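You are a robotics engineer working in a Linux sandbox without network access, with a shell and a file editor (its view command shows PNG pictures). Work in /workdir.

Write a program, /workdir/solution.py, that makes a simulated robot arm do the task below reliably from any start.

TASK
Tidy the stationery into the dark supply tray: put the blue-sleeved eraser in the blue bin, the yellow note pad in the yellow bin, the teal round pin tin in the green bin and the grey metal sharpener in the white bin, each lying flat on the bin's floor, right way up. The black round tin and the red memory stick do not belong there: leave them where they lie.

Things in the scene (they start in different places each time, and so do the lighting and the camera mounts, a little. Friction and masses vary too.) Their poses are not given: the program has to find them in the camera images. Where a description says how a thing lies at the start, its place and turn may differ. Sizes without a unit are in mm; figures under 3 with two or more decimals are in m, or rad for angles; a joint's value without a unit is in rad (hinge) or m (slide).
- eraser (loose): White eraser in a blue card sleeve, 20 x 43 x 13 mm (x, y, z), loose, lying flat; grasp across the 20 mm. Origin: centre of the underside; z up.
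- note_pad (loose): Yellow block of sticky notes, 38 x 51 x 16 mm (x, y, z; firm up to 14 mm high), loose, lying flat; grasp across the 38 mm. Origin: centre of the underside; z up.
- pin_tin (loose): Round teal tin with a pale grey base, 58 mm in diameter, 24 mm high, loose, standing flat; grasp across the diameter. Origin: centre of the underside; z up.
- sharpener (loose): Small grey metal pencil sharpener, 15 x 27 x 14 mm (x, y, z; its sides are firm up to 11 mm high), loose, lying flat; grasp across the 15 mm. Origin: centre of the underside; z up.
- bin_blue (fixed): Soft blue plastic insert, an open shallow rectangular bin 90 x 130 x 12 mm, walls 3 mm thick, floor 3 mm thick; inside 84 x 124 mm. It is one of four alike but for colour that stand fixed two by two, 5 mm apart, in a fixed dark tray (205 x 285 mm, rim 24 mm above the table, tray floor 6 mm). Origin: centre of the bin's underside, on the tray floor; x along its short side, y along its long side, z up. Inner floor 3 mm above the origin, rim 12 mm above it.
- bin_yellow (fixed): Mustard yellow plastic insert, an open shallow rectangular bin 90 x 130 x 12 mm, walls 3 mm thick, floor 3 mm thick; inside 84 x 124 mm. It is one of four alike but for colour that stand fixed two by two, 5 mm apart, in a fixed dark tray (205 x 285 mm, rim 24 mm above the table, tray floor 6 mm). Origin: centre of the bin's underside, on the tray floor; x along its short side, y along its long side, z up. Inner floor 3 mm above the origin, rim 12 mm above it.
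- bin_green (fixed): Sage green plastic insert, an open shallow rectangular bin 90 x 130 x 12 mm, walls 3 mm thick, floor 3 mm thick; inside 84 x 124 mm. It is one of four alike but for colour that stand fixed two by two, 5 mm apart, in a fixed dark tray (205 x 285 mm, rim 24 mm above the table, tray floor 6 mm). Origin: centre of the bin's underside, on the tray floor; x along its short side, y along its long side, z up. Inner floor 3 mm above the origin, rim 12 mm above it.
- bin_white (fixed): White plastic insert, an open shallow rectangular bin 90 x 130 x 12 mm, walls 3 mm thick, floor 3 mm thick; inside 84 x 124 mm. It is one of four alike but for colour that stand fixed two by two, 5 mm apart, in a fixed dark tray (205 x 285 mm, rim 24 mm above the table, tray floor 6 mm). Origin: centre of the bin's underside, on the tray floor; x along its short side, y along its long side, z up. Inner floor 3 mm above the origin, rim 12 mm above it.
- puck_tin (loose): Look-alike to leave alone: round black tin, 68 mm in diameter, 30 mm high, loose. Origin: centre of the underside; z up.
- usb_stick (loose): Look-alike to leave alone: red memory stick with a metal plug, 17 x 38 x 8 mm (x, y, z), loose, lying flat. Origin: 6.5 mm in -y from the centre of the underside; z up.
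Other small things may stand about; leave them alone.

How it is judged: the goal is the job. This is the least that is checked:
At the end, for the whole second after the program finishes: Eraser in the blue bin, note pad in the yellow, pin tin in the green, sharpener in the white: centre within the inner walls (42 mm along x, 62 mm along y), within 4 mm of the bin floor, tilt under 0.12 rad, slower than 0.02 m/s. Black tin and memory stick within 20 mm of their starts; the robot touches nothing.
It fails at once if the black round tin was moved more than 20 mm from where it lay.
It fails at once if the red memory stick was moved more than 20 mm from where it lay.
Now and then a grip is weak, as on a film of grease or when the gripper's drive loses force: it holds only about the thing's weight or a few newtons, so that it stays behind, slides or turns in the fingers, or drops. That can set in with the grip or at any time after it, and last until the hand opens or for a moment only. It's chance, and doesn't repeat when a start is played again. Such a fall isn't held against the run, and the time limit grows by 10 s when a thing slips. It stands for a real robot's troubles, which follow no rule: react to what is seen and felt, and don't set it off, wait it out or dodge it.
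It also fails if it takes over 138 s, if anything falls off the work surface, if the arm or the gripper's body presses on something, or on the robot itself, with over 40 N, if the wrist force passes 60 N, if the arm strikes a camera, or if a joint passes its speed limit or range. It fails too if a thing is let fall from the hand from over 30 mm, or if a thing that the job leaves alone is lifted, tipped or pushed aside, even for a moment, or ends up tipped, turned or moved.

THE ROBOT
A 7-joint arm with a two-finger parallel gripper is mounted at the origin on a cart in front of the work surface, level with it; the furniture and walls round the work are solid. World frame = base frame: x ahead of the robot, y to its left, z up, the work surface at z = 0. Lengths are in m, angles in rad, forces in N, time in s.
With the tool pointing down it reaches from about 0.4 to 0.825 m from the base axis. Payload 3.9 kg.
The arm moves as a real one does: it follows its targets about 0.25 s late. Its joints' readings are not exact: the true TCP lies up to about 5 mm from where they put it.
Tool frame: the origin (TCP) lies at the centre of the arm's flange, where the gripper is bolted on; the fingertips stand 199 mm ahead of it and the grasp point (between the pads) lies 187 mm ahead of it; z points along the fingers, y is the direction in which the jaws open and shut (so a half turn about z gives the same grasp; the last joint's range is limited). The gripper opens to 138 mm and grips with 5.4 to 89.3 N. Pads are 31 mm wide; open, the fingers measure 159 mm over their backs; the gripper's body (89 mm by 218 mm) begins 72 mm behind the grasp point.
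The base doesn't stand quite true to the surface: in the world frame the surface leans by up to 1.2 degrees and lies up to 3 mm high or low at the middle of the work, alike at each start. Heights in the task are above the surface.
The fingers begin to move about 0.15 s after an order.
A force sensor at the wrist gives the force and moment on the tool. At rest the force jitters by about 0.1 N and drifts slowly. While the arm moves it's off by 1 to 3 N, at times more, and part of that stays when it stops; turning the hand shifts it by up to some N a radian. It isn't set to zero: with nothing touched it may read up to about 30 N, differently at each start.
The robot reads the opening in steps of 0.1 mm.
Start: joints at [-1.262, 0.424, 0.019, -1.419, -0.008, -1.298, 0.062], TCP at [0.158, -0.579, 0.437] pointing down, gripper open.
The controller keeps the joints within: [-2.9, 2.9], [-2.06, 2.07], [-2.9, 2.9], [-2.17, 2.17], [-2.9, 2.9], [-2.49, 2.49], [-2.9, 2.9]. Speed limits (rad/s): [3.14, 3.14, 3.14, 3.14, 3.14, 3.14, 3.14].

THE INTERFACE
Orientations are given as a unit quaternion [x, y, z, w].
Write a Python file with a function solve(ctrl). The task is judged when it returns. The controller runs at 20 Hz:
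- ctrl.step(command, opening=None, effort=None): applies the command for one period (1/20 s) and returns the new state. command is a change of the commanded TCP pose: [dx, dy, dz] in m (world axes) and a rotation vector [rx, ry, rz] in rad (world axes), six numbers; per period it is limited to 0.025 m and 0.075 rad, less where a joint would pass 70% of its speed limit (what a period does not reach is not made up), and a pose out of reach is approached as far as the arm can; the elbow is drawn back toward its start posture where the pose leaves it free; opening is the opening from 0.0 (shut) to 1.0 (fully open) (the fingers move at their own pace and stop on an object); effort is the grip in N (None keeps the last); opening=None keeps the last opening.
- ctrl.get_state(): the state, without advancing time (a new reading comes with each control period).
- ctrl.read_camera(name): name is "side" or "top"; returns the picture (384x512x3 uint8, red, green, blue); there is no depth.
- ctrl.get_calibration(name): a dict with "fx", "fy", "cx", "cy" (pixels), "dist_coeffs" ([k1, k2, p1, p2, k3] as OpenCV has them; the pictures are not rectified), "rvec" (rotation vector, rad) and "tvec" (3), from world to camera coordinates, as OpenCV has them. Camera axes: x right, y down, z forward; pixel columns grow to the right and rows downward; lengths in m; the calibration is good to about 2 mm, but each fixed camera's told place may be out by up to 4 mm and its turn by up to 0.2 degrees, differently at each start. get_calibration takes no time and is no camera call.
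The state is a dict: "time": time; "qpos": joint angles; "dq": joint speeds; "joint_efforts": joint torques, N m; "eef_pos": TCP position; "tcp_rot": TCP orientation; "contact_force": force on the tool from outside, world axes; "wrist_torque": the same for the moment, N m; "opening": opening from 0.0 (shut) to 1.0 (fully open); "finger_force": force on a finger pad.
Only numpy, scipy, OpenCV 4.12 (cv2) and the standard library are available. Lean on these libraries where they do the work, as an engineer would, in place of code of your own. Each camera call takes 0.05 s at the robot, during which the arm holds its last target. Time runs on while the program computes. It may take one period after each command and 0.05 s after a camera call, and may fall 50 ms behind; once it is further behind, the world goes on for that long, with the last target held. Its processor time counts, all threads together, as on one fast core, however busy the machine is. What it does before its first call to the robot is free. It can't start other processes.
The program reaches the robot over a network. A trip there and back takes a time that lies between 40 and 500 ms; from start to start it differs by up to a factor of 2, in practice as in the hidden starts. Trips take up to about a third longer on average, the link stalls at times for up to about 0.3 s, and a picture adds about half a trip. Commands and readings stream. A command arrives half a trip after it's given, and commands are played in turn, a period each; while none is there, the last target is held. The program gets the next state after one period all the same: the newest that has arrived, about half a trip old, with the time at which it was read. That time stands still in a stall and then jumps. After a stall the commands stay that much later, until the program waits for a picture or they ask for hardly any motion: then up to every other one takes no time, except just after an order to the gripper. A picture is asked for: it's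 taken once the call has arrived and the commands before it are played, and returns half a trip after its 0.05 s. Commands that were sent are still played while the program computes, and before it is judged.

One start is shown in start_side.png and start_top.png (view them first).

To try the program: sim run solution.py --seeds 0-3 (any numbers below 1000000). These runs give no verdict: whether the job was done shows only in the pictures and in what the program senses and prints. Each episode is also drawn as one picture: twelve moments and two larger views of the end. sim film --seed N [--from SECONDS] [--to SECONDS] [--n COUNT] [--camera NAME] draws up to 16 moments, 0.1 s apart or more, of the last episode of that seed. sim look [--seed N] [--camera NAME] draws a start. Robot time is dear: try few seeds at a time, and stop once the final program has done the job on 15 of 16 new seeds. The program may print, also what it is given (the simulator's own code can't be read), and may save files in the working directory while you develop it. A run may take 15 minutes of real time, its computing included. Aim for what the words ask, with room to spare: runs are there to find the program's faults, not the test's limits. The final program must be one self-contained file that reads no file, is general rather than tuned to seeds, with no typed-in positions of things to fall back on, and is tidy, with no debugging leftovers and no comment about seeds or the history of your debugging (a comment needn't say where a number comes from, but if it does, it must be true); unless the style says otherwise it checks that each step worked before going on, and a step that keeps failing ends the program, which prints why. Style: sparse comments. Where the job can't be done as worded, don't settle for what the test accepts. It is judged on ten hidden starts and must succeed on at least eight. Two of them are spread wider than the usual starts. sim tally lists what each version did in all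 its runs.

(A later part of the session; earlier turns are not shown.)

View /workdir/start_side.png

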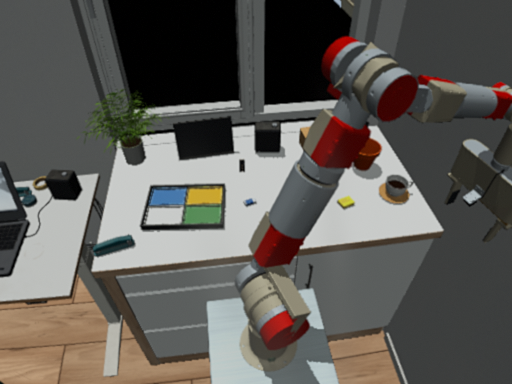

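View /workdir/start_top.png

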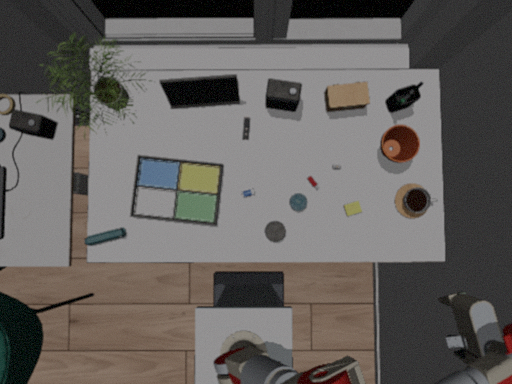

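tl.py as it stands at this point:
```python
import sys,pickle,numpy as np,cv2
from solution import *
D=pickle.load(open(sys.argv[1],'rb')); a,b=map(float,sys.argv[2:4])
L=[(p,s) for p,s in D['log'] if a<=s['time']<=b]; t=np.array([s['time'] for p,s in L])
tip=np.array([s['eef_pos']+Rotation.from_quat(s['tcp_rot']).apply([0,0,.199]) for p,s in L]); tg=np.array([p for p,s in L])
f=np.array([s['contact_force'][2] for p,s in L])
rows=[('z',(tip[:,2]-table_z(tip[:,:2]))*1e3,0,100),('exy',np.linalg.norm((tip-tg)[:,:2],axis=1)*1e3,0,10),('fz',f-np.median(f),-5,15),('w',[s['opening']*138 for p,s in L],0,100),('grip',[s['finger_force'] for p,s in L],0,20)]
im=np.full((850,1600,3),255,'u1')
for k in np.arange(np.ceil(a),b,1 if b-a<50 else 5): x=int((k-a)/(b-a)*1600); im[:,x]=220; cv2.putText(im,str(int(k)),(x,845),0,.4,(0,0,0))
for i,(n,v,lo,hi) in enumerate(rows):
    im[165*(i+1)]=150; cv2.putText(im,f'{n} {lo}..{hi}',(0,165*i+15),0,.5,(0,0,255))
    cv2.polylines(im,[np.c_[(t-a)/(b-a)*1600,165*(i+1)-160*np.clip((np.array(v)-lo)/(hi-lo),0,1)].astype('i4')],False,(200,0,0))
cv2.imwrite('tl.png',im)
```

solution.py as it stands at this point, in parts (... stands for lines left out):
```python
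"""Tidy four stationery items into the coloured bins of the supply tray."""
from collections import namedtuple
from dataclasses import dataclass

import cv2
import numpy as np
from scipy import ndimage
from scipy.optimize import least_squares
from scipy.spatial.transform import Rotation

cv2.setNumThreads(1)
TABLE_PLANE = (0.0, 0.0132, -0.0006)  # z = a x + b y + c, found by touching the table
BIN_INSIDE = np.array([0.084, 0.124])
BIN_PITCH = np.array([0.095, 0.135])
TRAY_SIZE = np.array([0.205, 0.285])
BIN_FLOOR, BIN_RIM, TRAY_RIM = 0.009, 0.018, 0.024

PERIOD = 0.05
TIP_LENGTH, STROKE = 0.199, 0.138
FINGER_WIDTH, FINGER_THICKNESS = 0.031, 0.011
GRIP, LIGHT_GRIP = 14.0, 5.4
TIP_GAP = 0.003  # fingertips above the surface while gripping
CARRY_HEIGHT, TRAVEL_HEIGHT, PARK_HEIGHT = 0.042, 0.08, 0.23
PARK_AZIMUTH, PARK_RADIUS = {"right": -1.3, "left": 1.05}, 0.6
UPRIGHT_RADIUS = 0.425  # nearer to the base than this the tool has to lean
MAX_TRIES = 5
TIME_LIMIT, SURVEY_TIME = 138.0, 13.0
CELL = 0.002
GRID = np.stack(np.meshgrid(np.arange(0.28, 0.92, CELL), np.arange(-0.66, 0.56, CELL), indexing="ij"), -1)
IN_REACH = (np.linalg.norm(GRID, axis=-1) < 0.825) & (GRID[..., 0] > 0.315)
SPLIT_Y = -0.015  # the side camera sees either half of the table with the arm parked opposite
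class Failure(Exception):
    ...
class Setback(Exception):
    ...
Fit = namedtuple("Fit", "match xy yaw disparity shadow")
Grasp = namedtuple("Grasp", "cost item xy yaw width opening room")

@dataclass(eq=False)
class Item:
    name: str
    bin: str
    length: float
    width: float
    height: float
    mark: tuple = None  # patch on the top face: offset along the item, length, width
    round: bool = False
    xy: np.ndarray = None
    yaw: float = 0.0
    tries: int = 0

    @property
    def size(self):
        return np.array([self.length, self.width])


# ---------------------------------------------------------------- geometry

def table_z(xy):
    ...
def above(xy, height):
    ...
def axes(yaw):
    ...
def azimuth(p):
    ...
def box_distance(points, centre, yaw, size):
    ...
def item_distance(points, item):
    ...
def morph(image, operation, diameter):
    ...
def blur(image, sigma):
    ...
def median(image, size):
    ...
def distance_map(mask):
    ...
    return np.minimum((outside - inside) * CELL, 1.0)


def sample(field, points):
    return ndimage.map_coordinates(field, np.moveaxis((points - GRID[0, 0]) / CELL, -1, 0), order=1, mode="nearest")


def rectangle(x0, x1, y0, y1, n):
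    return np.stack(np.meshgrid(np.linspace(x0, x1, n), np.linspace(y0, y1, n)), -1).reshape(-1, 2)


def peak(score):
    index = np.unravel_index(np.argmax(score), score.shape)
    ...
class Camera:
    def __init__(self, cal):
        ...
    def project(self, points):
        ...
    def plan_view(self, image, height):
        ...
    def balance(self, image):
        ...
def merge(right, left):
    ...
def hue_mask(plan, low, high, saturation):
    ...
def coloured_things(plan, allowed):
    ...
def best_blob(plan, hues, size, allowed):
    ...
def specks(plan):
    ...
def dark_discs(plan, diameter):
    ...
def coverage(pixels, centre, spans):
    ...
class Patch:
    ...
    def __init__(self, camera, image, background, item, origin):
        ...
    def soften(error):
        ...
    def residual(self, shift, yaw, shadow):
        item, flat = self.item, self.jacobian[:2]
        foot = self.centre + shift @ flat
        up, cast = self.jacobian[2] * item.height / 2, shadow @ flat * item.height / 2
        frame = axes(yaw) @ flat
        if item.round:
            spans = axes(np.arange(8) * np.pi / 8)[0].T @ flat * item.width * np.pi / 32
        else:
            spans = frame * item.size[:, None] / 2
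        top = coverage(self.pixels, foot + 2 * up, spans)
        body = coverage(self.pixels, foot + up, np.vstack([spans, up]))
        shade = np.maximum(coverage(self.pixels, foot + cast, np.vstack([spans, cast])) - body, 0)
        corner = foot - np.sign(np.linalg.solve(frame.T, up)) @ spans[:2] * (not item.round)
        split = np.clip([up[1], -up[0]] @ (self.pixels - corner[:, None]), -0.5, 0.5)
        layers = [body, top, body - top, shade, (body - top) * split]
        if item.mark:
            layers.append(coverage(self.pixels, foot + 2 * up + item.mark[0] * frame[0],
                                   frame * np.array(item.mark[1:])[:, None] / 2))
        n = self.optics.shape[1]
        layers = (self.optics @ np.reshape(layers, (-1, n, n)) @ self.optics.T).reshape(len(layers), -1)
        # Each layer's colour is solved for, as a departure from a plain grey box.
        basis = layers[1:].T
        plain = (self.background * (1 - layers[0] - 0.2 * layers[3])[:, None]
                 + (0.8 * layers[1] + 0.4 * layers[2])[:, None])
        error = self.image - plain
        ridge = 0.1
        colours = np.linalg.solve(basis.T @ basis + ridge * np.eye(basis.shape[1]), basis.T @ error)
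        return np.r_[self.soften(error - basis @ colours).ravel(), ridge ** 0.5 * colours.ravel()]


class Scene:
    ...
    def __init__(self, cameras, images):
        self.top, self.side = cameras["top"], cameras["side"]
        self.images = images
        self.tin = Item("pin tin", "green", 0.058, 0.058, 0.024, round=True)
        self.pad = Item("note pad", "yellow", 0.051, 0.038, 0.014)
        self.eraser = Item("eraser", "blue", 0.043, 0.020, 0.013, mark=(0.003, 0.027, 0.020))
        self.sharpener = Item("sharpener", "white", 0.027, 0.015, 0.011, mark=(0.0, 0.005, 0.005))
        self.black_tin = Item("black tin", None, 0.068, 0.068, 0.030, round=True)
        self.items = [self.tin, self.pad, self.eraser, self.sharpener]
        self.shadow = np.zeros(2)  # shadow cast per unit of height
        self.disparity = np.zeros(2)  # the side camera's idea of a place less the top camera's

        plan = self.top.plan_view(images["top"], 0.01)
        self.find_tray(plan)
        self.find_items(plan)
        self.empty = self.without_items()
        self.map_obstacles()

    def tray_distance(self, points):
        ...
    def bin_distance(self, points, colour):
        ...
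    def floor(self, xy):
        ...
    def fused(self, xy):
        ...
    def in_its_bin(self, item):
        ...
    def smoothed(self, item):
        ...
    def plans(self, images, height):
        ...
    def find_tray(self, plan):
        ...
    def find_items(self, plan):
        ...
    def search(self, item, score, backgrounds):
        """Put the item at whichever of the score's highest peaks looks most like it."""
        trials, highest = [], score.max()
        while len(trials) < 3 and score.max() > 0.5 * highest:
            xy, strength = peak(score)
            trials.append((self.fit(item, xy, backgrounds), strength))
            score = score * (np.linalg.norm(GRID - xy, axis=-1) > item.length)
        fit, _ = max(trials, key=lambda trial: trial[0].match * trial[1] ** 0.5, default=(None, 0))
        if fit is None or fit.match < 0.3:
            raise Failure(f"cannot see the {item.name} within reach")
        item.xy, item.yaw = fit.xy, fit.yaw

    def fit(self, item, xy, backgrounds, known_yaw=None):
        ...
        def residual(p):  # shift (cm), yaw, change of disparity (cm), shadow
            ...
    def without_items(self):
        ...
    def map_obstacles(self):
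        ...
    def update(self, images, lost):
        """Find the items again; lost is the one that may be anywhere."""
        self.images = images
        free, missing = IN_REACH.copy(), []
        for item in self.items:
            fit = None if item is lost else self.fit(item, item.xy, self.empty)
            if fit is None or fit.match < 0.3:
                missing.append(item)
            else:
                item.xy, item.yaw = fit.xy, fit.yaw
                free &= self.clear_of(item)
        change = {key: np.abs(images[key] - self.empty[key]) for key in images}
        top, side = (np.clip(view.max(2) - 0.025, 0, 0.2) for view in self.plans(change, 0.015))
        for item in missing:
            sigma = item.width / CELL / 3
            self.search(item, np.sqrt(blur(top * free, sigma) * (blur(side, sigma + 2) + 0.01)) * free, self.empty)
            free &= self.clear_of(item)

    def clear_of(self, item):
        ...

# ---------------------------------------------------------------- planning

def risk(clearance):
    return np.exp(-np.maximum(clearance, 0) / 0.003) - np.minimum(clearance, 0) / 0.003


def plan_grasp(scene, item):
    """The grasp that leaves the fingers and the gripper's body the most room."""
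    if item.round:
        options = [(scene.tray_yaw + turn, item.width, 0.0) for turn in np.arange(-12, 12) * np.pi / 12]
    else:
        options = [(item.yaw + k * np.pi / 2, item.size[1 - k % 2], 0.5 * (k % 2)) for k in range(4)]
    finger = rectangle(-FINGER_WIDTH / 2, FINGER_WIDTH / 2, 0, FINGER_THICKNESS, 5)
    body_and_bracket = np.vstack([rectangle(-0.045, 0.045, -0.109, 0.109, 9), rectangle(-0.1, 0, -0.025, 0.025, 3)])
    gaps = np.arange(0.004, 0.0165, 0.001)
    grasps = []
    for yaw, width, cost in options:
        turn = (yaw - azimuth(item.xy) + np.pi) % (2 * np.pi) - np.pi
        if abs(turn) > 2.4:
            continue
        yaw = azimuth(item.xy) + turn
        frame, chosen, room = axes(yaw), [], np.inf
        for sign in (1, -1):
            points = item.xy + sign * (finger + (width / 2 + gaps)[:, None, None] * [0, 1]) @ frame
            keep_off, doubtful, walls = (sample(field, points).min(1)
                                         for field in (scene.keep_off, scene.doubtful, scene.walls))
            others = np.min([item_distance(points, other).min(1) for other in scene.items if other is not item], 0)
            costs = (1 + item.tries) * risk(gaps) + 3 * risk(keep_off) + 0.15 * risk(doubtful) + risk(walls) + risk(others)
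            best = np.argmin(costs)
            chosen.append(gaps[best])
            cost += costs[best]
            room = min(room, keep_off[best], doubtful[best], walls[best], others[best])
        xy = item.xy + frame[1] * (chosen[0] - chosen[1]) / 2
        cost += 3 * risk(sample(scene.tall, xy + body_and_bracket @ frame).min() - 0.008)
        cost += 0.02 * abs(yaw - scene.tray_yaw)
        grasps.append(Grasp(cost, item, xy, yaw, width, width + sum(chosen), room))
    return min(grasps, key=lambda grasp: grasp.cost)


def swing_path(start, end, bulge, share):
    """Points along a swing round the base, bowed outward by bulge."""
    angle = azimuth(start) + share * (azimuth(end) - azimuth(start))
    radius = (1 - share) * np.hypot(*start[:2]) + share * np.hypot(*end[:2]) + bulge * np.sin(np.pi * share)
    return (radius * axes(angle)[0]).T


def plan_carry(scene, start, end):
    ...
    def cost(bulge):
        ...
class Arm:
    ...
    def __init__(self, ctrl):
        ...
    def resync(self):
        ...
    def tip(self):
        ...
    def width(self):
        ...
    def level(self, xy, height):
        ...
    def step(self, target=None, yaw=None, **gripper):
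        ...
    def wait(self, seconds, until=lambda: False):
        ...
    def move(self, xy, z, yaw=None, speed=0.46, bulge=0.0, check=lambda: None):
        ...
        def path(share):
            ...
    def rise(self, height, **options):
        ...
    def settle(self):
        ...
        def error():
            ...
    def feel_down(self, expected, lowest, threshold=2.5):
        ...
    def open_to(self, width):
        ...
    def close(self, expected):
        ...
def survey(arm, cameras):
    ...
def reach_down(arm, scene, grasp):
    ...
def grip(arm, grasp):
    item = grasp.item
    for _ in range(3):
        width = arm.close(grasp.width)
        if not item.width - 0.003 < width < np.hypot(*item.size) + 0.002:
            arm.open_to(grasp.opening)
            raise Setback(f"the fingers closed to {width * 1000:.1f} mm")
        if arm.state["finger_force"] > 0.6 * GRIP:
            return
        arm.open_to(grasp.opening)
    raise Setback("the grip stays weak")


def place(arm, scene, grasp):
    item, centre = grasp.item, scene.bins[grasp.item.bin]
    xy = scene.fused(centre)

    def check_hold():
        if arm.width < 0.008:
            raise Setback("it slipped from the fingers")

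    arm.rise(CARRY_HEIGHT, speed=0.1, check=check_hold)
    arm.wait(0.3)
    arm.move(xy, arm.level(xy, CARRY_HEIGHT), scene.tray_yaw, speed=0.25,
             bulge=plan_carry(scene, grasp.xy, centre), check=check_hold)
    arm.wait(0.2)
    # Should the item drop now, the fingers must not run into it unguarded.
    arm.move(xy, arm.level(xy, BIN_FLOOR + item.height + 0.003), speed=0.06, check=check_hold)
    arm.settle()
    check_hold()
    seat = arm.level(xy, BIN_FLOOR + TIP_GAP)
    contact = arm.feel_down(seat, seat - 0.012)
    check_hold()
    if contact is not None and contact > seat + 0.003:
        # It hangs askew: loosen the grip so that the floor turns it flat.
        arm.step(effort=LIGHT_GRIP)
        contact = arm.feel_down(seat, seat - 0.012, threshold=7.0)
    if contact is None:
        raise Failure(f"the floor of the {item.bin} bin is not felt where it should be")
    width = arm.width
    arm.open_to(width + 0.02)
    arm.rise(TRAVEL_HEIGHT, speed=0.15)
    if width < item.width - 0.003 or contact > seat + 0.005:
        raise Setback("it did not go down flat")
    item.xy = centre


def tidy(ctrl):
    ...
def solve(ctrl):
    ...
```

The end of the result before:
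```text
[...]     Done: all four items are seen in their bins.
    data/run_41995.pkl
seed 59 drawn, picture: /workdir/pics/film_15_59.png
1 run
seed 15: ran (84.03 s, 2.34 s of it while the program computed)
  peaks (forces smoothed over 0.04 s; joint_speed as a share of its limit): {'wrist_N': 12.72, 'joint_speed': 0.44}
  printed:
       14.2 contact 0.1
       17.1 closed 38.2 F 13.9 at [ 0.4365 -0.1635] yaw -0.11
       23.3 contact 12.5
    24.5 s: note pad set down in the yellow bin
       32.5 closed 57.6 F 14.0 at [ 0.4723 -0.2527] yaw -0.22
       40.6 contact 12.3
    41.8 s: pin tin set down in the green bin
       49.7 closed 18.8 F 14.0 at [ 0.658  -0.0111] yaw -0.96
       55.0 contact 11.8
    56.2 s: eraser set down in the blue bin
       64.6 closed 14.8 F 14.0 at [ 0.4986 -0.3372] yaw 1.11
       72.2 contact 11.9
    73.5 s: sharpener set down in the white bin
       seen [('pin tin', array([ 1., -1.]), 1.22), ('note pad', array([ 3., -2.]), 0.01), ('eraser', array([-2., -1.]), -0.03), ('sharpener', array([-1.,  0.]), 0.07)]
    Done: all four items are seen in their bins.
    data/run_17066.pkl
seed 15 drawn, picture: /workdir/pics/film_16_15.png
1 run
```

```bash
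cd /workdir; python3 tl.py data/run_22704.pkl 29 77; mv tl.png tl1.png; python3 tl.py data/run_41995.pkl 14 63
cat > fin.py <<'E'
import sys,pickle
from solution import *
rows=[]
for f in sys.argv[1:]:
    D=pickle.load(open(f'data/run_{f}.pkl','rb')); C={c:Camera(k) for c,k in D['cal'].items()}
    S=Scene.__new__(Scene); S.top,S.side=C['top'],C['side']; p0=S.plans(D['sv'][0],.01)[0]; S.find_tray(p0)
    im=D['sv'][-1]; r=[]
    for b in('green','yellow','blue','white'):
      g=np.linspace(.05,-.05,130); G=S.bins[b]+np.stack(np.meshgrid(g,g,indexing='ij'),-1)
      for c,k in(('top','top'),('side','left half')):
        r.append(cv2.convertScaleAbs(cv2.remap(im[k],C[c].project(above(G,.02)).astype('f4'),None,cv2.INTER_CUBIC),alpha=210))
    d=np.clip(128+300*(S.plans(im,.01)[0]-p0),0,255).astype('u1')[::-1,::-1]; r.append(cv2.resize(d,(260,130),interpolation=cv2.INTER_AREA))
    rows.append(np.hstack(r))
cv2.imwrite('fin.png',np.vstack(rows)[...,::-1])
E
python3 fin.py 68863 57202 40206 22704 41995 17066
```

View /workdir/tl1.png

View /workdir/tl.png

View /workdir/fin.png

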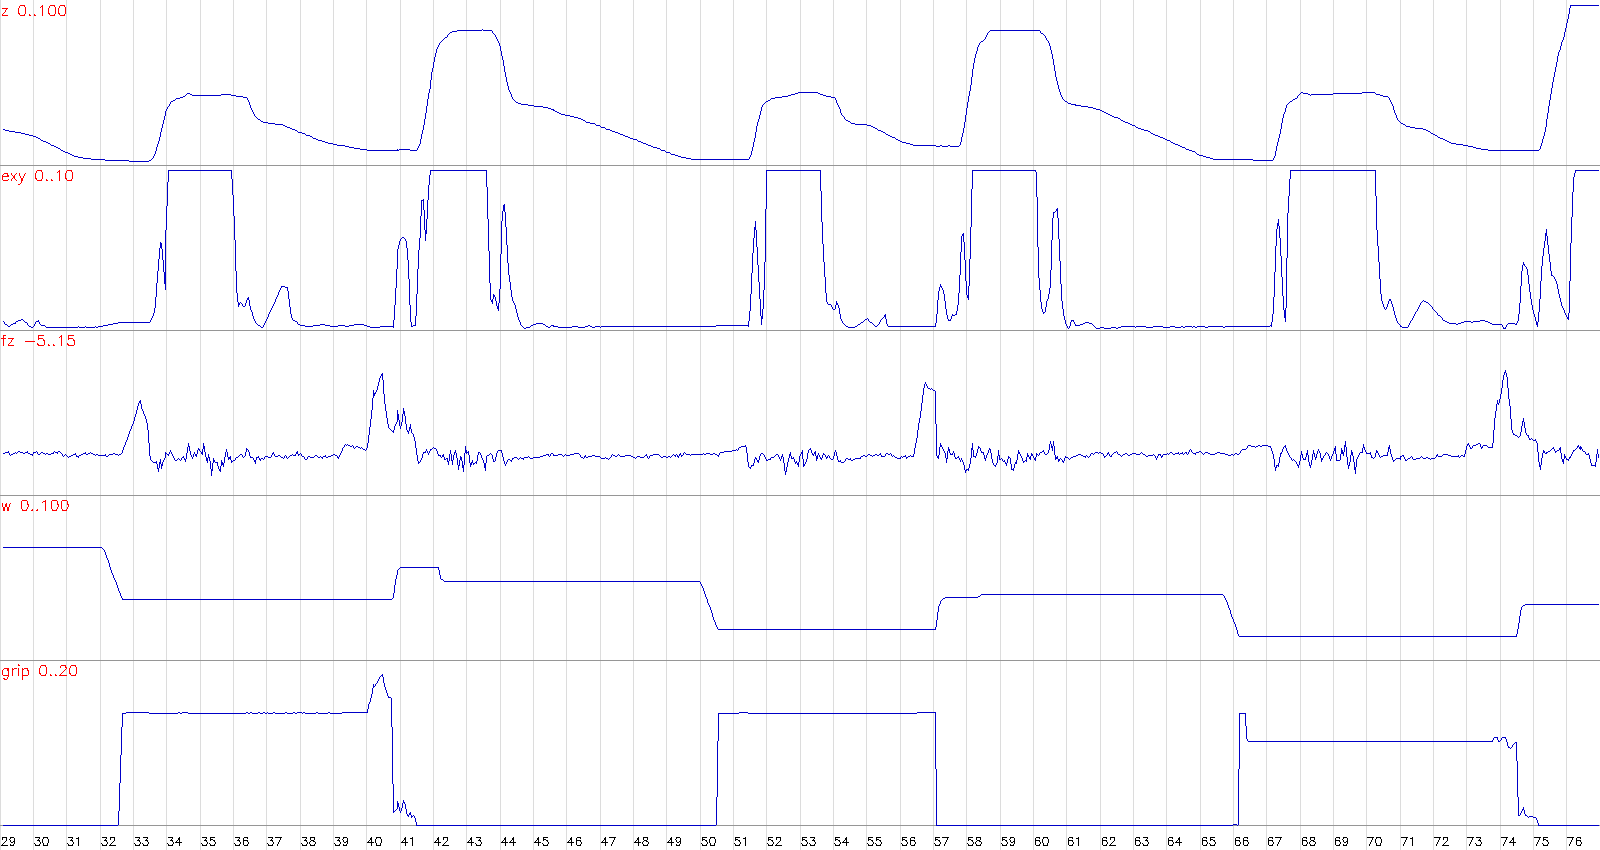

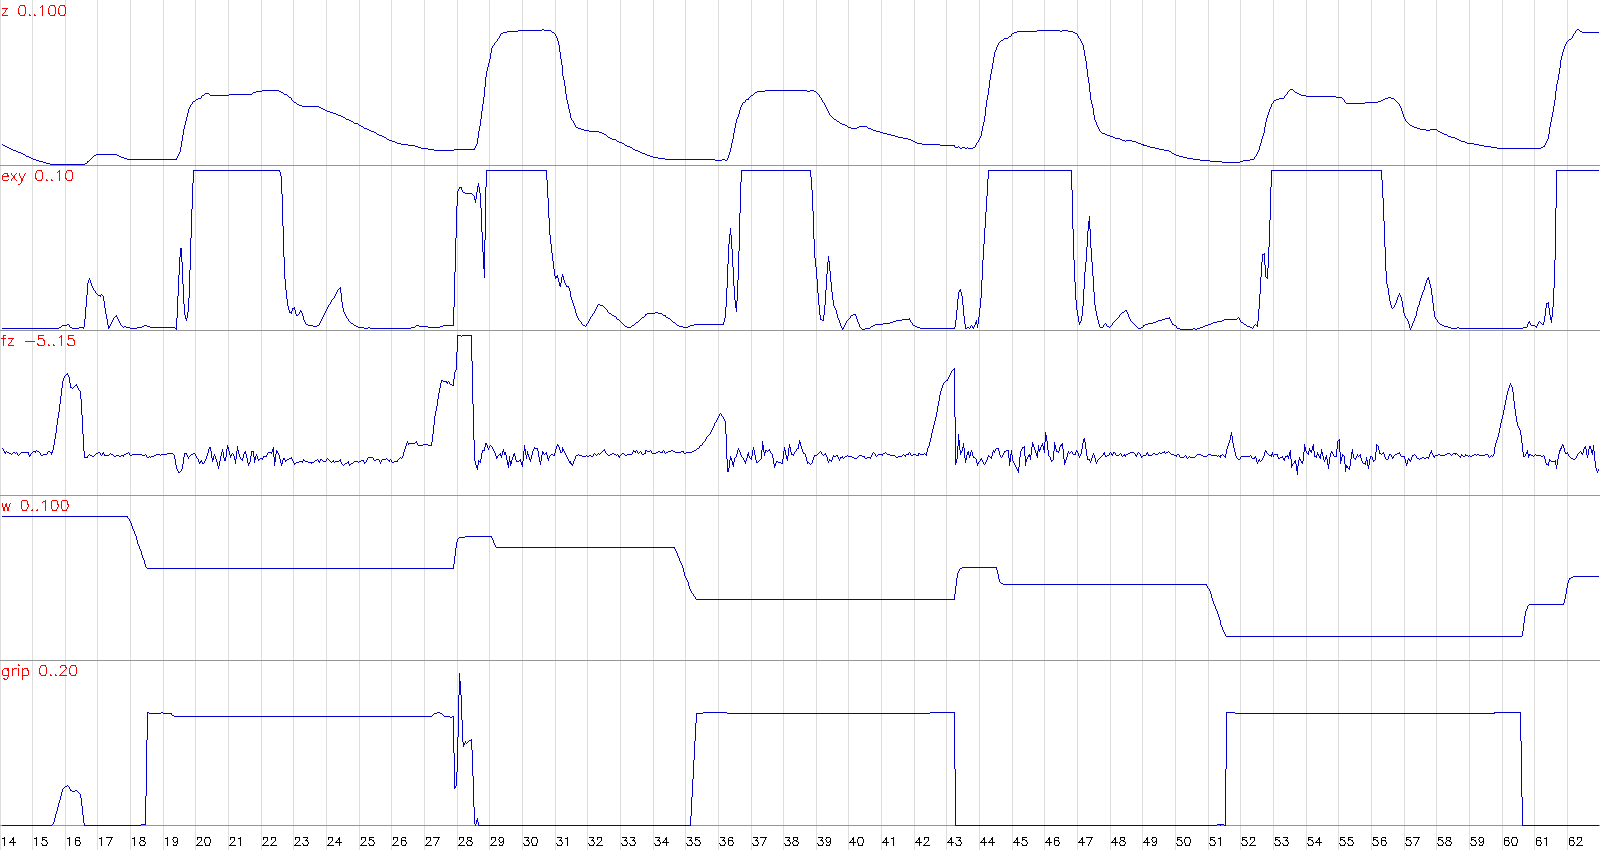

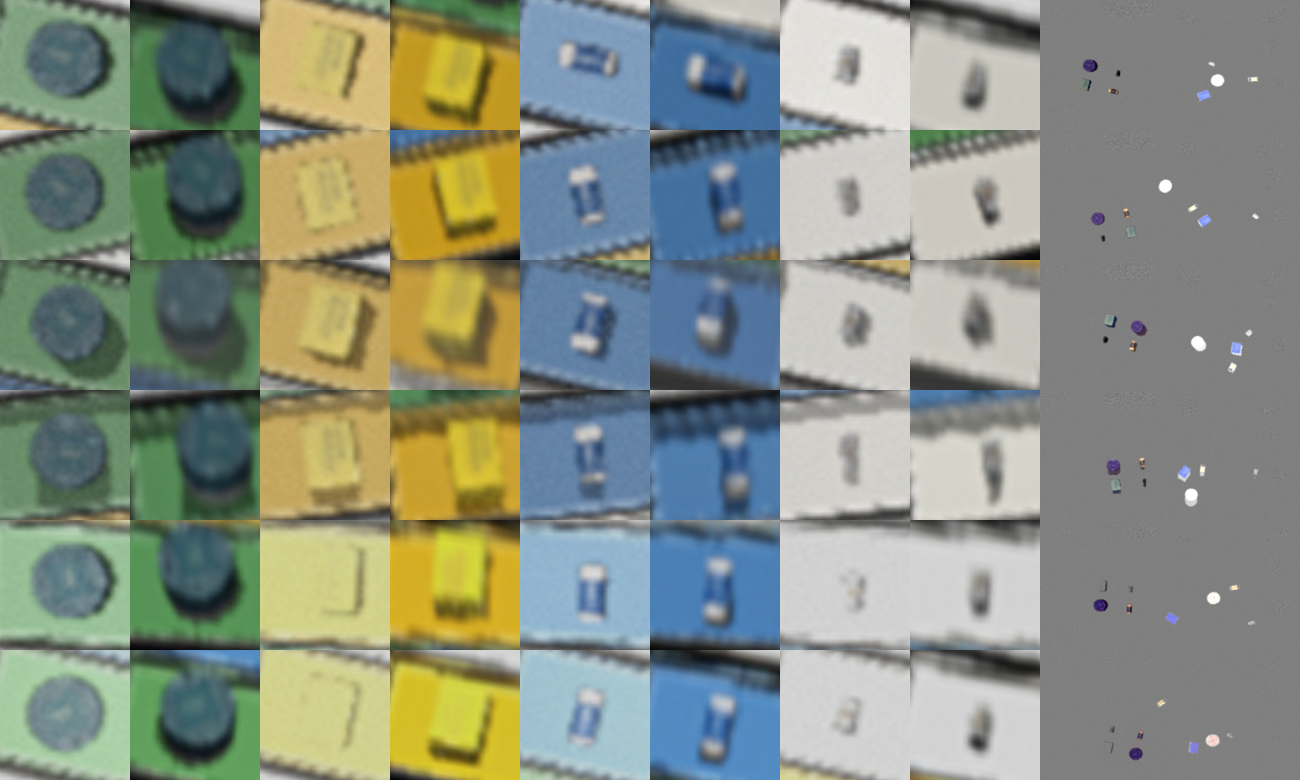

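```bash
cd /workdir; python3 - <<'E'
s=open('solution.py').read()
def rep(a,b):
    global s
    assert a in s,a
    s=s.replace(a,b)
rep("    height: float\n","    height: float\n    colour: tuple  # rough, with the table as white\n")
rep("0.058, 0.024, round","0.058, 0.024, (0.4, 0.5, 0.55), round")
rep("0.038, 0.014)","0.038, 0.014, (1.0, 0.95, 0.45))")
rep("0.020, 0.013, mark","0.020, 0.013, (0.9, 0.9, 1.0), mark")
rep("0.015, 0.011, mark","0.015, 0.011, (0.8, 0.8, 0.8), mark")
rep("0.068, 0.030, round","0.068, 0.030, (0.4, 0.4, 0.4), round")
rep("+ (0.8 * layers[1] + 0.4 * layers[2])[:, None])","+ np.outer(layers[1] + 0.5 * layers[2], item.colour))")
rep("from a plain grey box","from a plain box of the item's colour")
rep("ridge = 0.1\n","ridge = 0.06\n")
rep('''    contact = arm.feel_down(seat, seat - 0.012)
    check_hold()
    if contact is not None and contact > seat + 0.003:''','''    lowest = seat - 0.6 * TIP_GAP  # an item sliding in a weak grip is not felt to touch down
    height = arm.feel_down(seat, lowest) or lowest
    check_hold()
    if height > seat + 0.003:''')
rep('''        contact = arm.feel_down(seat, seat - 0.012, threshold=7.0)
    if contact is None:
        raise Failure(f"the floor of the {item.bin} bin is not felt where it should be")
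''','''        height = arm.feel_down(seat, lowest, threshold=7.0) or lowest
''')
rep("or contact > seat + 0.005","or height > seat + 0.005")
open('solution.py','w').write(s)
E
cat > t3.py <<'E'
import sys,pickle,glob
from solution import *
old=Scene.fit
def f(self,item,*a,**k):
    r=old(self,item,*a,**k); print(f'{item.name[:5]} {r.match:.2f} {(r.yaw-self.tray_yaw+1.57)%np.pi-1.57:.2f}',end=' | '); return r
Scene.fit=f
for n in sorted(glob.glob('data/run_*')):
    D=pickle.load(open(n,'rb')); C={c:Camera(k) for c,k in D['cal'].items()}; print(n)
    S=Scene(C,D['sv'][0]); print()
    for i in S.items: i.xy=S.bins[i.bin]
    S.update(D['sv'][-1],None); print()
    for i in S.items: S.update.__func__; Scene.fit=old; S.update(D['sv'][-1],i); Scene.fit=f; print(S.in_its_bin(i),end=' ')
    print()
E
python3 t3.py
cat > inject.py <<'E'

_place=place
_n=[0]
def place(arm,scene,grasp):
    it=grasp.item
    if it.name not in SPOTS or it.tries>1: return _place(arm,scene,grasp)
    xy=scene.tray_xy+np.array(SPOTS[it.name])@axes(scene.tray_yaw)
    arm.rise(CARRY_HEIGHT,speed=.1); arm.wait(.3); arm.move(xy,arm.level(xy,CARRY_HEIGHT),scene.tray_yaw+.5,speed=.3); arm.move(xy,arm.level(xy,.032)); arm.wait(.5)
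    arm.open_to(arm.width+.02); raise Setback('injected')
E
(cat solution.py devtail.py inject.py; echo "SPOTS={'pin tin':(.05,-.02),'sharpener':(-.04,-.122)}") > inj.py; sim run inj.py --seeds 8
(cat solution.py devtail.py inject.py; echo "SPOTS={'note pad':(.05,-.13),'eraser':(-.008,.06)}") > inj.py; sim run inj.py --seeds 20
```

```text
data/run_17066.pkl
note  0.96 0.12 | pin t 0.95 1.47 | erase 0.70 -0.73 | black 0.95 -0.30 | sharp 0.82 1.34 | 
pin t 0.93 0.69 | note  0.88 0.01 | erase 0.81 -0.02 | sharp 0.86 0.04 | 
True True True True 
data/run_22704.pkl
note  0.96 -0.68 | pin t 0.97 0.02 | erase 0.62 -0.23 | black 0.94 1.30 | sharp 0.64 -0.45 | 
pin t 0.87 -0.04 | note  0.74 -0.00 | erase 0.82 -0.00 | sharp 0.88 -0.04 | 
True seed 8: stopped at 138.01 s: out of time (138.01 s, 5.04 s of it while the program computed)
  peaks (forces smoothed over 0.04 s; joint_speed as a share of its limit): {'wrist_N': 19.84, 'joint_speed': 0.43}
  printed:
       16.6 contact 0.4
       19.5 closed 56.9 F 14.0 at [ 0.3778 -0.3411] yaw 0.14
    24.0 s: pin tin: injected
       seen [('pin tin', array([112., -77.]), -0.55), ('note pad', array([  22., -535.]), 0.53), ('eraser', array([ 123., -301.]), -0.99), ('sharpener', array([ -77., -468.]), -0.12)]
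       44.4 closed 59.4 F 14.0 at [0.5371 0.1384] yaw 0.14
       51.2 contact 11.0
    52.4 s: pin tin set down in the green bin
       59.2 closed 14.8 F 14.0 at [ 0.4426 -0.2397] yaw 0.02
    62.8 s: sharpener: injected
       seen [('pin tin', array([ 2., -4.]), 1.34), ('note pad', array([  22., -535.]), 0.53), ('eraser', array([ 123., -301.]), -0.99), ('sharpener', array([ -66., -192.]), -0.06)]
       79.4 contact 22.2
       82.2 closed 0.4 F 0.0 at [0.4508 0.0363] yaw 1.65
    82.9 s: sharpener: the fingers closed to 0.4 mm
       seen [('pin tin', array([ 2., -5.]), 0.35), ('note pad', array([  22., -535.]), 0.53), ('eraser', array([ 123., -301.]), -0.99), ('sharpener', array([ -67., -193.]), -0.06)]
       99.3 contact 16.9
       102.1 closed 0.4 F 0.0 at [0.4508 0.0361] yaw 1.65
    102.8 s: sharpener: the fingers closed to 0.4 mm
       seen [('pin tin', array([ 2., -5.]), -0.37), ('note pad', array([  22., -535.]), 0.53), ('eraser', array([ 123., -301.]), -0.99), ('sharpener', array([ -76., -195.]), 0.06)]
       121.7 closed 28.0 F 14.0 at [0.4436 0.0342] yaw 0.20
    122.6 s: sharpener: it slipped from the fingers
       seen [('pin tin', array([ 2., -5.]), 1.25), ('note pad', array([  22., -535.]), 0.53), ('eraser', array([ 123., -301.]), -0.99), ('sharpener', array([ -79., -197.]), 0.08)]
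    data/run_59592.pkl
seed 8 drawn, picture: /workdir/pics/film_17_8.png
1 run
seed 20: ran (126.01 s, 3.79 s of it while the program computed)
  peaks (forces smoothed over 0.04 s; joint_speed as a share of its limit): {'wrist_N': 24.48, 'joint_speed': 0.42}
  printed:
       13.9 contact 0.0
       16.7 closed 14.8 F 14.0 at [ 0.4064 -0.2809] yaw 0.27
       22.6 contact 12.0
    23.6 s: sharpener set down in the white bin
       30.7 closed 18.8 F 14.0 at [ 0.5237 -0.1161] yaw 0.94
    34.3 s: eraser: injected
       seen [('pin tin', array([  71., -479.]), -0.47), ('note pad', array([   1., -329.]), -0.91), ('eraser', array([ 33., 123.]), 0.57), ('sharpener', array([ 2., -5.]), 0.01)]
       52.8 closed 43.7 F 13.4 at [0.4941 0.1543] yaw -0.99
       57.8 contact 12.6
    58.9 s: eraser set down in the blue bin
       65.0 closed 38.1 F 14.0 at [ 0.4602 -0.1626] yaw -0.90
    68.6 s: note pad: injected
       seen [('pin tin', array([  71., -479.]), 0.95), ('note pad', array([  99., -203.]), 0.49), ('eraser', array([-8., -3.]), -1.57), ('sharpener', array([ 2., -5.]), -0.01)]
       90.4 closed 38.1 F 14.0 at [ 0.559  -0.0385] yaw 0.51
    96.9 s: note pad set down in the yellow bin
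       104.9 closed 57.4 F 14.0 at [ 0.625  -0.3122] yaw -1.04
       114.1 contact 11.3
    115.4 s: pin tin set down in the green bin
       seen [('pin tin', array([-6., -6.]), 0.04), ('note pad', array([ 1., -5.]), 0.04), ('eraser', array([-8., -3.]), -1.56), ('sharpener', array([ 3., -5.]), 0.0)]
    Done: all four items are seen in their bins.
    data/run_6714.pkl
seed 20 drawn, picture: /workdir/pics/film_18_20.png
1 run
Traceback (most recent call last):
  File "/workdir/t3.py", line 12, in <module>
    for i in S.items: S.update.__func__; Scene.fit=old; S.update(D['sv'][-1],i); Scene.fit=f; print(S.in_its_bin(i),end=' ')
                                                        ~~~~~~~~^^^^^^^^^^^^^^^
  File "/workdir/solution.py", line 451, in update
    self.search(item, np.sqrt(blur(top * free, sigma) * (blur(side, sigma + 2) + 0.01)) * free, self.empty)
    ~~~~~~~~~~~^^^^^^^^^^^^^^^^^^^^^^^^^^^^^^^^^^^^^^^^^^^^^^^^^^^^^^^^^^^^^^^^^^^^^^^^^^^^^^^^^^^^^^^^^^^^
  File "/workdir/solution.py", line 380, in search
    raise Failure(f"cannot see the {item.name} within reach")
solution.Failure: cannot see the note pad within reach
```

```bash
cd /workdir; cat > t4.py <<'E'
import pickle
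from solution import *
D=pickle.load(open('data/run_59592.pkl','rb')); C={c:Camera(k) for c,k in D['cal'].items()}
S=Scene(C,D['sv'][0]); S.tin.xy=S.bins['green']; cols=[]; print(S.disparity)
for im in D['sv'][2:]:
    S.update(im,S.sharpener); it=S.sharpener; it.tries+=1; gr=plan_grasp(S,it); print(gr.cost,gr[2:])
    g=np.linspace(.05,-.05,300); G=it.xy+np.stack(np.meshgrid(g,g,indexing='ij'),-1); r=[]
    for c,k,d in(('top','top',0),('side','left half',S.disparity)):
        a=cv2.convertScaleAbs(cv2.remap(im[k],C[c].project(above(G+d,.02)).astype('f4'),None,cv2.INTER_CUBIC),alpha=210)
        a[np.abs(item_distance(G,it))<.0002]=(255,0,0); a[np.abs(sample(S.walls,G))<.0002]=(0,255,255)
        for sg in(1,-1): a[np.abs(box_distance(G,gr.xy+sg*axes(gr.yaw)[1]*(gr.opening/2+.0055),gr.yaw,(.031,.011)))<.0002]=(0,0,255)
        r.append(a)
    cols.append(np.vstack(r))
D=pickle.load(open('data/run_22704.pkl','rb')); C={c:Camera(k) for c,k in D['cal'].items()}
S=Scene(C,D['sv'][0]); ch={k:np.abs(D['sv'][-1][k]-S.empty[k]) for k in S.empty}
b=np.hstack([cv2.convertScaleAbs(p[::-1,::-1],alpha=900)[:,:600] for p in S.plans(ch,.015)])
cv2.imwrite('dbg.png',np.vstack([np.hstack(cols),b])[...,::-1])
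E
python3 t4.py
```

View /workdir/dbg.png

```text
[ 0.00102934 -0.0065332 ]
2.636321330735076 (array([0.45047785, 0.03959785]), np.float64(1.6514216992380615), np.float64(0.027), np.float64(0.054), np.float64(-0.0016966985117921843))
2.727726197147697 (array([0.45047848, 0.03938831]), np.float64(1.6548006337651961), np.float64(0.027), np.float64(0.055), np.float64(-0.0018074409625136274))
2.850832521170473 (array([0.44328862, 0.03746642]), np.float64(0.2005577401705202), np.float64(0.015), np.float64(0.047), np.float64(-0.005422941301952833))
2.3515959199150314 (array([0.44005891, 0.03516831]), np.float64(0.2161715537153906), np.float64(0.015), np.float64(0.047), np.float64(-0.0038666061116468626))
```

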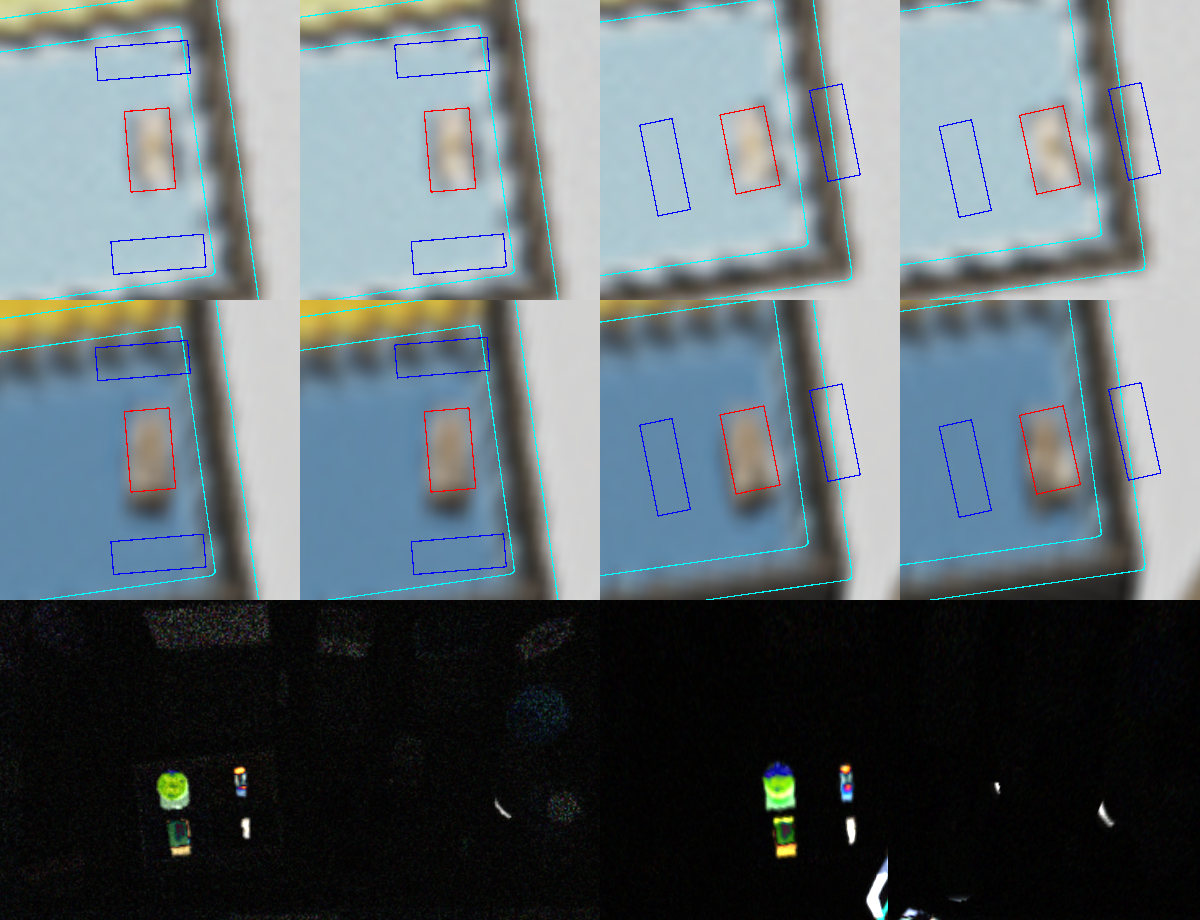

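```bash
cd /workdir; python3 - <<'E'
s=open('solution.py').read()
def rep(a,b):
    global s
    assert a in s,a
    s=s.replace(a,b)
def between(a,b,t):
    global s
    i=s.index(a); j=s.index(b,i) if b else len(s); s=s[:i]+t+s[j:]
between("        change = {key","            free &= self.clear_of(item)\n\n    def clear_of",'''        change = {key: np.abs(blur(images[key] - self.empty[key], 0.7)) for key in images}
        top, side = (np.clip(view.max(2) - 0.015, 0, 0.08) for view in self.plans(change, 0.015))
        for item in missing:
            sigma = item.width / CELL / 3
            score = np.sqrt(blur(top * free, sigma) * (blur(side, sigma + 2) + 0.003)) * free
            score = ndimage.shift(score, -self.shadow * item.height / 2 / CELL, order=0)
            self.search(item, score, self.empty)
''')
rep('''            trials.append((self.fit(item, xy, backgrounds), strength))
''','''            fit = self.fit(item, xy, backgrounds)
            if 0.006 < np.linalg.norm(fit.xy - xy) < item.length:
                fit = self.fit(item, fit.xy, backgrounds)
            trials.append((fit, strength))
''')
between("def plan_grasp","def swing_path",'''def plan_finger(scene, item, xy, frame, width):
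    """Cost, gap to the item and room to spare of the finger on the frame's +y side."""
    gaps = np.arange(0.004, 0.0165, 0.001)
    points = xy + (FINGER + (width / 2 + gaps)[:, None, None] * [0, 1]) @ frame
    distances = [sample(field, points) for field in (scene.keep_off, scene.doubtful, scene.walls)]
    distances.append(np.min([item_distance(points, other) for other in scene.items if other is not item], 0))
    room = np.minimum.accumulate(np.min(distances, 2), 1)  # over the whole closing stroke
    costs = (1 + item.tries / 2) * risk(gaps) + [3, 0.15, 1, 1] @ risk(room)
    best = np.argmin(costs)
    return costs[best], gaps[best], room[:, best].min()


def plan_grasp(scene, item):
    """The grasp that leaves the fingers and the gripper's body the most room."""
    if item.round:
        options = [(scene.tray_yaw + turn, item.width, 0.0) for turn in np.arange(-9, 9) * np.pi / 9]
    else:
        options = [(item.yaw + k * np.pi / 2, item.size[1 - k % 2], 0.5 * (k % 2)) for k in range(4)]
    grasps = []
    for (yaw, width, cost), shift in product(options, (0, -0.005, 0.005, -0.01, 0.01)):
        turn = (yaw - azimuth(item.xy) + np.pi) % (2 * np.pi) - np.pi
        if abs(turn) > MAX_WRIST_TURN:
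            continue
        yaw = azimuth(item.xy) + turn
        frame = axes(yaw)
        xy = item.xy + shift * frame[0]
        costs, gaps, rooms = zip(*(plan_finger(scene, item, xy, sign * frame, width) for sign in (1, -1)))
        xy = xy + frame[1] * (gaps[0] - gaps[1]) / 2
        cost += sum(costs) + 3 * risk(sample(scene.tall, xy + BODY_AND_BRACKET @ frame).min() - 0.008)
        cost += 0.02 * abs(yaw - scene.tray_yaw) + 0.6 * (shift / 0.01) ** 2
        cost += sum(np.linalg.norm(xy - miss.xy) < 0.004 and abs(np.sin(yaw - miss.yaw)) < 0.3 for miss in item.misses)
        grasps.append(Grasp(cost, item, xy, yaw, width, width + sum(gaps), min(rooms)))
    return min(grasps, key=lambda grasp: grasp.cost)


''')
between("def rectangle(","def peak(","")
rep("FINGER_WIDTH, FINGER_THICKNESS = 0.031, 0.011\n",'''FINGER = np.mgrid[-0.0155:0.0155:5j, 0:0.011:3j].reshape(2, -1).T
BODY_AND_BRACKET = np.vstack([np.mgrid[-0.045:0.045:5j, -0.109:0.109:9j].reshape(2, -1).T,
                              np.mgrid[-0.1:-0.07:2j, -0.025:0.025:3j].reshape(2, -1).T])
MAX_WRIST_TURN = 2.4
''')
rep("import dataclass\n","import dataclass\nfrom itertools import product\n")
rep("    tries: int = 0\n","    tries: int = 0\n    misses: tuple = ()  # grasps that came up empty\n")
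rep("            arm.open_to(grasp.opening)\n            raise Setback(f\"the fingers","            item.misses += (grasp,)\n            arm.open_to(grasp.opening)\n            raise Setback(f\"the fingers")
open('solution.py','w').write(s)
E
export OPENBLAS_NUM_THREADS=1; python3 t4.py; sed -i "s/glob.glob('data\/run_\*')/set(glob.glob('data\/run_*'))-{'data\/run_59592.pkl'}/" t3.py; python3 t3.py
cat > bias.py <<'E'
import pickle,glob
from solution import *
np.set_printoptions(precision=1,suppress=True)
A=[];b=[];Y=[]
for n in sorted(glob.glob('data/run_*')):
    D=pickle.load(open(n,'rb'))
    if len(D['sv'])!=2: continue
    C={c:Camera(k) for c,k in D['cal'].items()}; S=Scene(C,D['sv'][0]); yw={}
    for i in S.items:
        p,s=min(D['log'],key=lambda e:np.linalg.norm(e[0]-[*i.xy,0])); yw[i]=azimuth(Rotation.from_quat(s['tcp_rot']).apply([1,0,0])); i.xy=S.bins[i.bin]
    S.update(D['sv'][-1],None); e=np.array([(i.xy-S.bins[i.bin])@axes(S.tray_yaw).T*1e3 for i in S.items])
    print(n,S.disparity*1e3,e.mean(0))
    for i,r in zip(S.items,e):
        A+=[np.r_[axes(S.tray_yaw)[0],-axes(yw[i])[0]],np.r_[axes(S.tray_yaw)[1],0,0]]; b+=list(r)
A=np.array(A); print(np.linalg.solve(A.T@A+.5*np.eye(4),A.T@b))
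E
python3 bias.py
```

```text
[ 0.00102934 -0.0065332 ]
1.2028613133296933 (array([0.45107192, 0.04466214]), np.float64(1.6514216992380615), np.float64(0.027), np.float64(0.05), np.float64(0.003346577667606573))
1.2343389916407566 (array([0.45155367, 0.04449654]), np.float64(1.6548006337651961), np.float64(0.027), np.float64(0.05), np.float64(0.003223447957803123))
1.5520502620924455 (array([0.44703061, 0.04334011]), np.float64(-1.3752505155140773), np.float64(0.027), np.float64(0.05), np.float64(0.0023537515959208663))
2.544432303208455 (array([0.44411043, 0.041191  ]), np.float64(-1.3609994072106557), np.float64(0.027), np.float64(0.048), np.float64(-2.995843319895903e-05))
data/run_17066.pkl
note  0.96 0.12 | pin t 0.95 1.47 | erase 0.70 -0.73 | black 0.95 -0.30 | sharp 0.82 1.34 | sharp 0.74 1.33 | 
pin t 0.93 0.69 | note  0.88 0.01 | erase 0.81 -0.02 | sharp 0.86 0.04 | 
True True True True 
data/run_22704.pkl
note  0.96 -0.68 | pin t 0.97 0.02 | erase 0.62 -0.23 | black 0.94 1.30 | sharp 0.64 -0.45 | 
pin t 0.87 -0.04 | note  0.74 -0.00 | erase 0.82 -0.00 | sharp 0.88 -0.04 | 
True True False True 
data/run_40206.pkl
note  0.95 0.10 | pin t 0.98 -0.07 | erase 0.88 -0.24 | black 0.93 -0.84 | sharp 0.90 -0.50 | 
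pin t 0.94 0.73 | note  0.92 0.01 | erase 0.83 0.03 | sharp 0.90 0.13 | 
True True True True 
data/run_41995.pkl
note  0.97 1.05 | pin t 0.97 0.22 | erase 0.90 -1.32 | black 0.97 0.09 | sharp 0.86 -1.31 | 
pin t 0.90 -0.86 | note  0.63 -1.56 | erase 0.49 -0.01 | sharp 0.87 0.00 | 
True True True True 
data/run_57202.pkl
note  0.85 -1.19 | pin t 0.98 0.25 | erase 0.91 -1.20 | black 0.94 0.10 | sharp 0.92 0.74 | 
pin t 0.93 0.83 | note  0.73 0.00 | erase 0.81 0.00 | sharp 0.89 -0.00 | 
True True True True 
data/run_6714.pkl
note  0.96 -0.91 | pin t 0.89 -1.08 | erase 0.86 0.93 | black 0.96 -0.07 | sharp 0.93 0.26 | 
pin t 0.92 0.04 | note  0.65 0.04 | erase 0.74 -1.56 | sharp 0.91 0.01 | 
True True True True 
data/run_68863.pkl
note  0.79 -0.96 | pin t 0.94 0.80 | erase 0.91 -1.27 | black 0.94 -0.04 | sharp 0.77 1.42 | sharp 0.84 1.41 | 
pin t 0.91 -0.56 | note  0.87 -0.01 | erase 0.81 -1.55 | sharp 0.90 0.12 | 
True True True True 
data/run_17066.pkl [-4.5 -0.6] [ 1.  -0.9]
data/run_22704.pkl [ -4.4 -11.4] [ 0.7 -4. ]
data/run_40206.pkl [10.9  3.3] [ 2.1 -3.9]
data/run_41995.pkl [3.8 2.8] [-0.4 -4.1]
data/run_57202.pkl [-0.6 -6.7] [ 0.2 -1.8]
[-1.4 -2.9 -3.1 -0.8]
```

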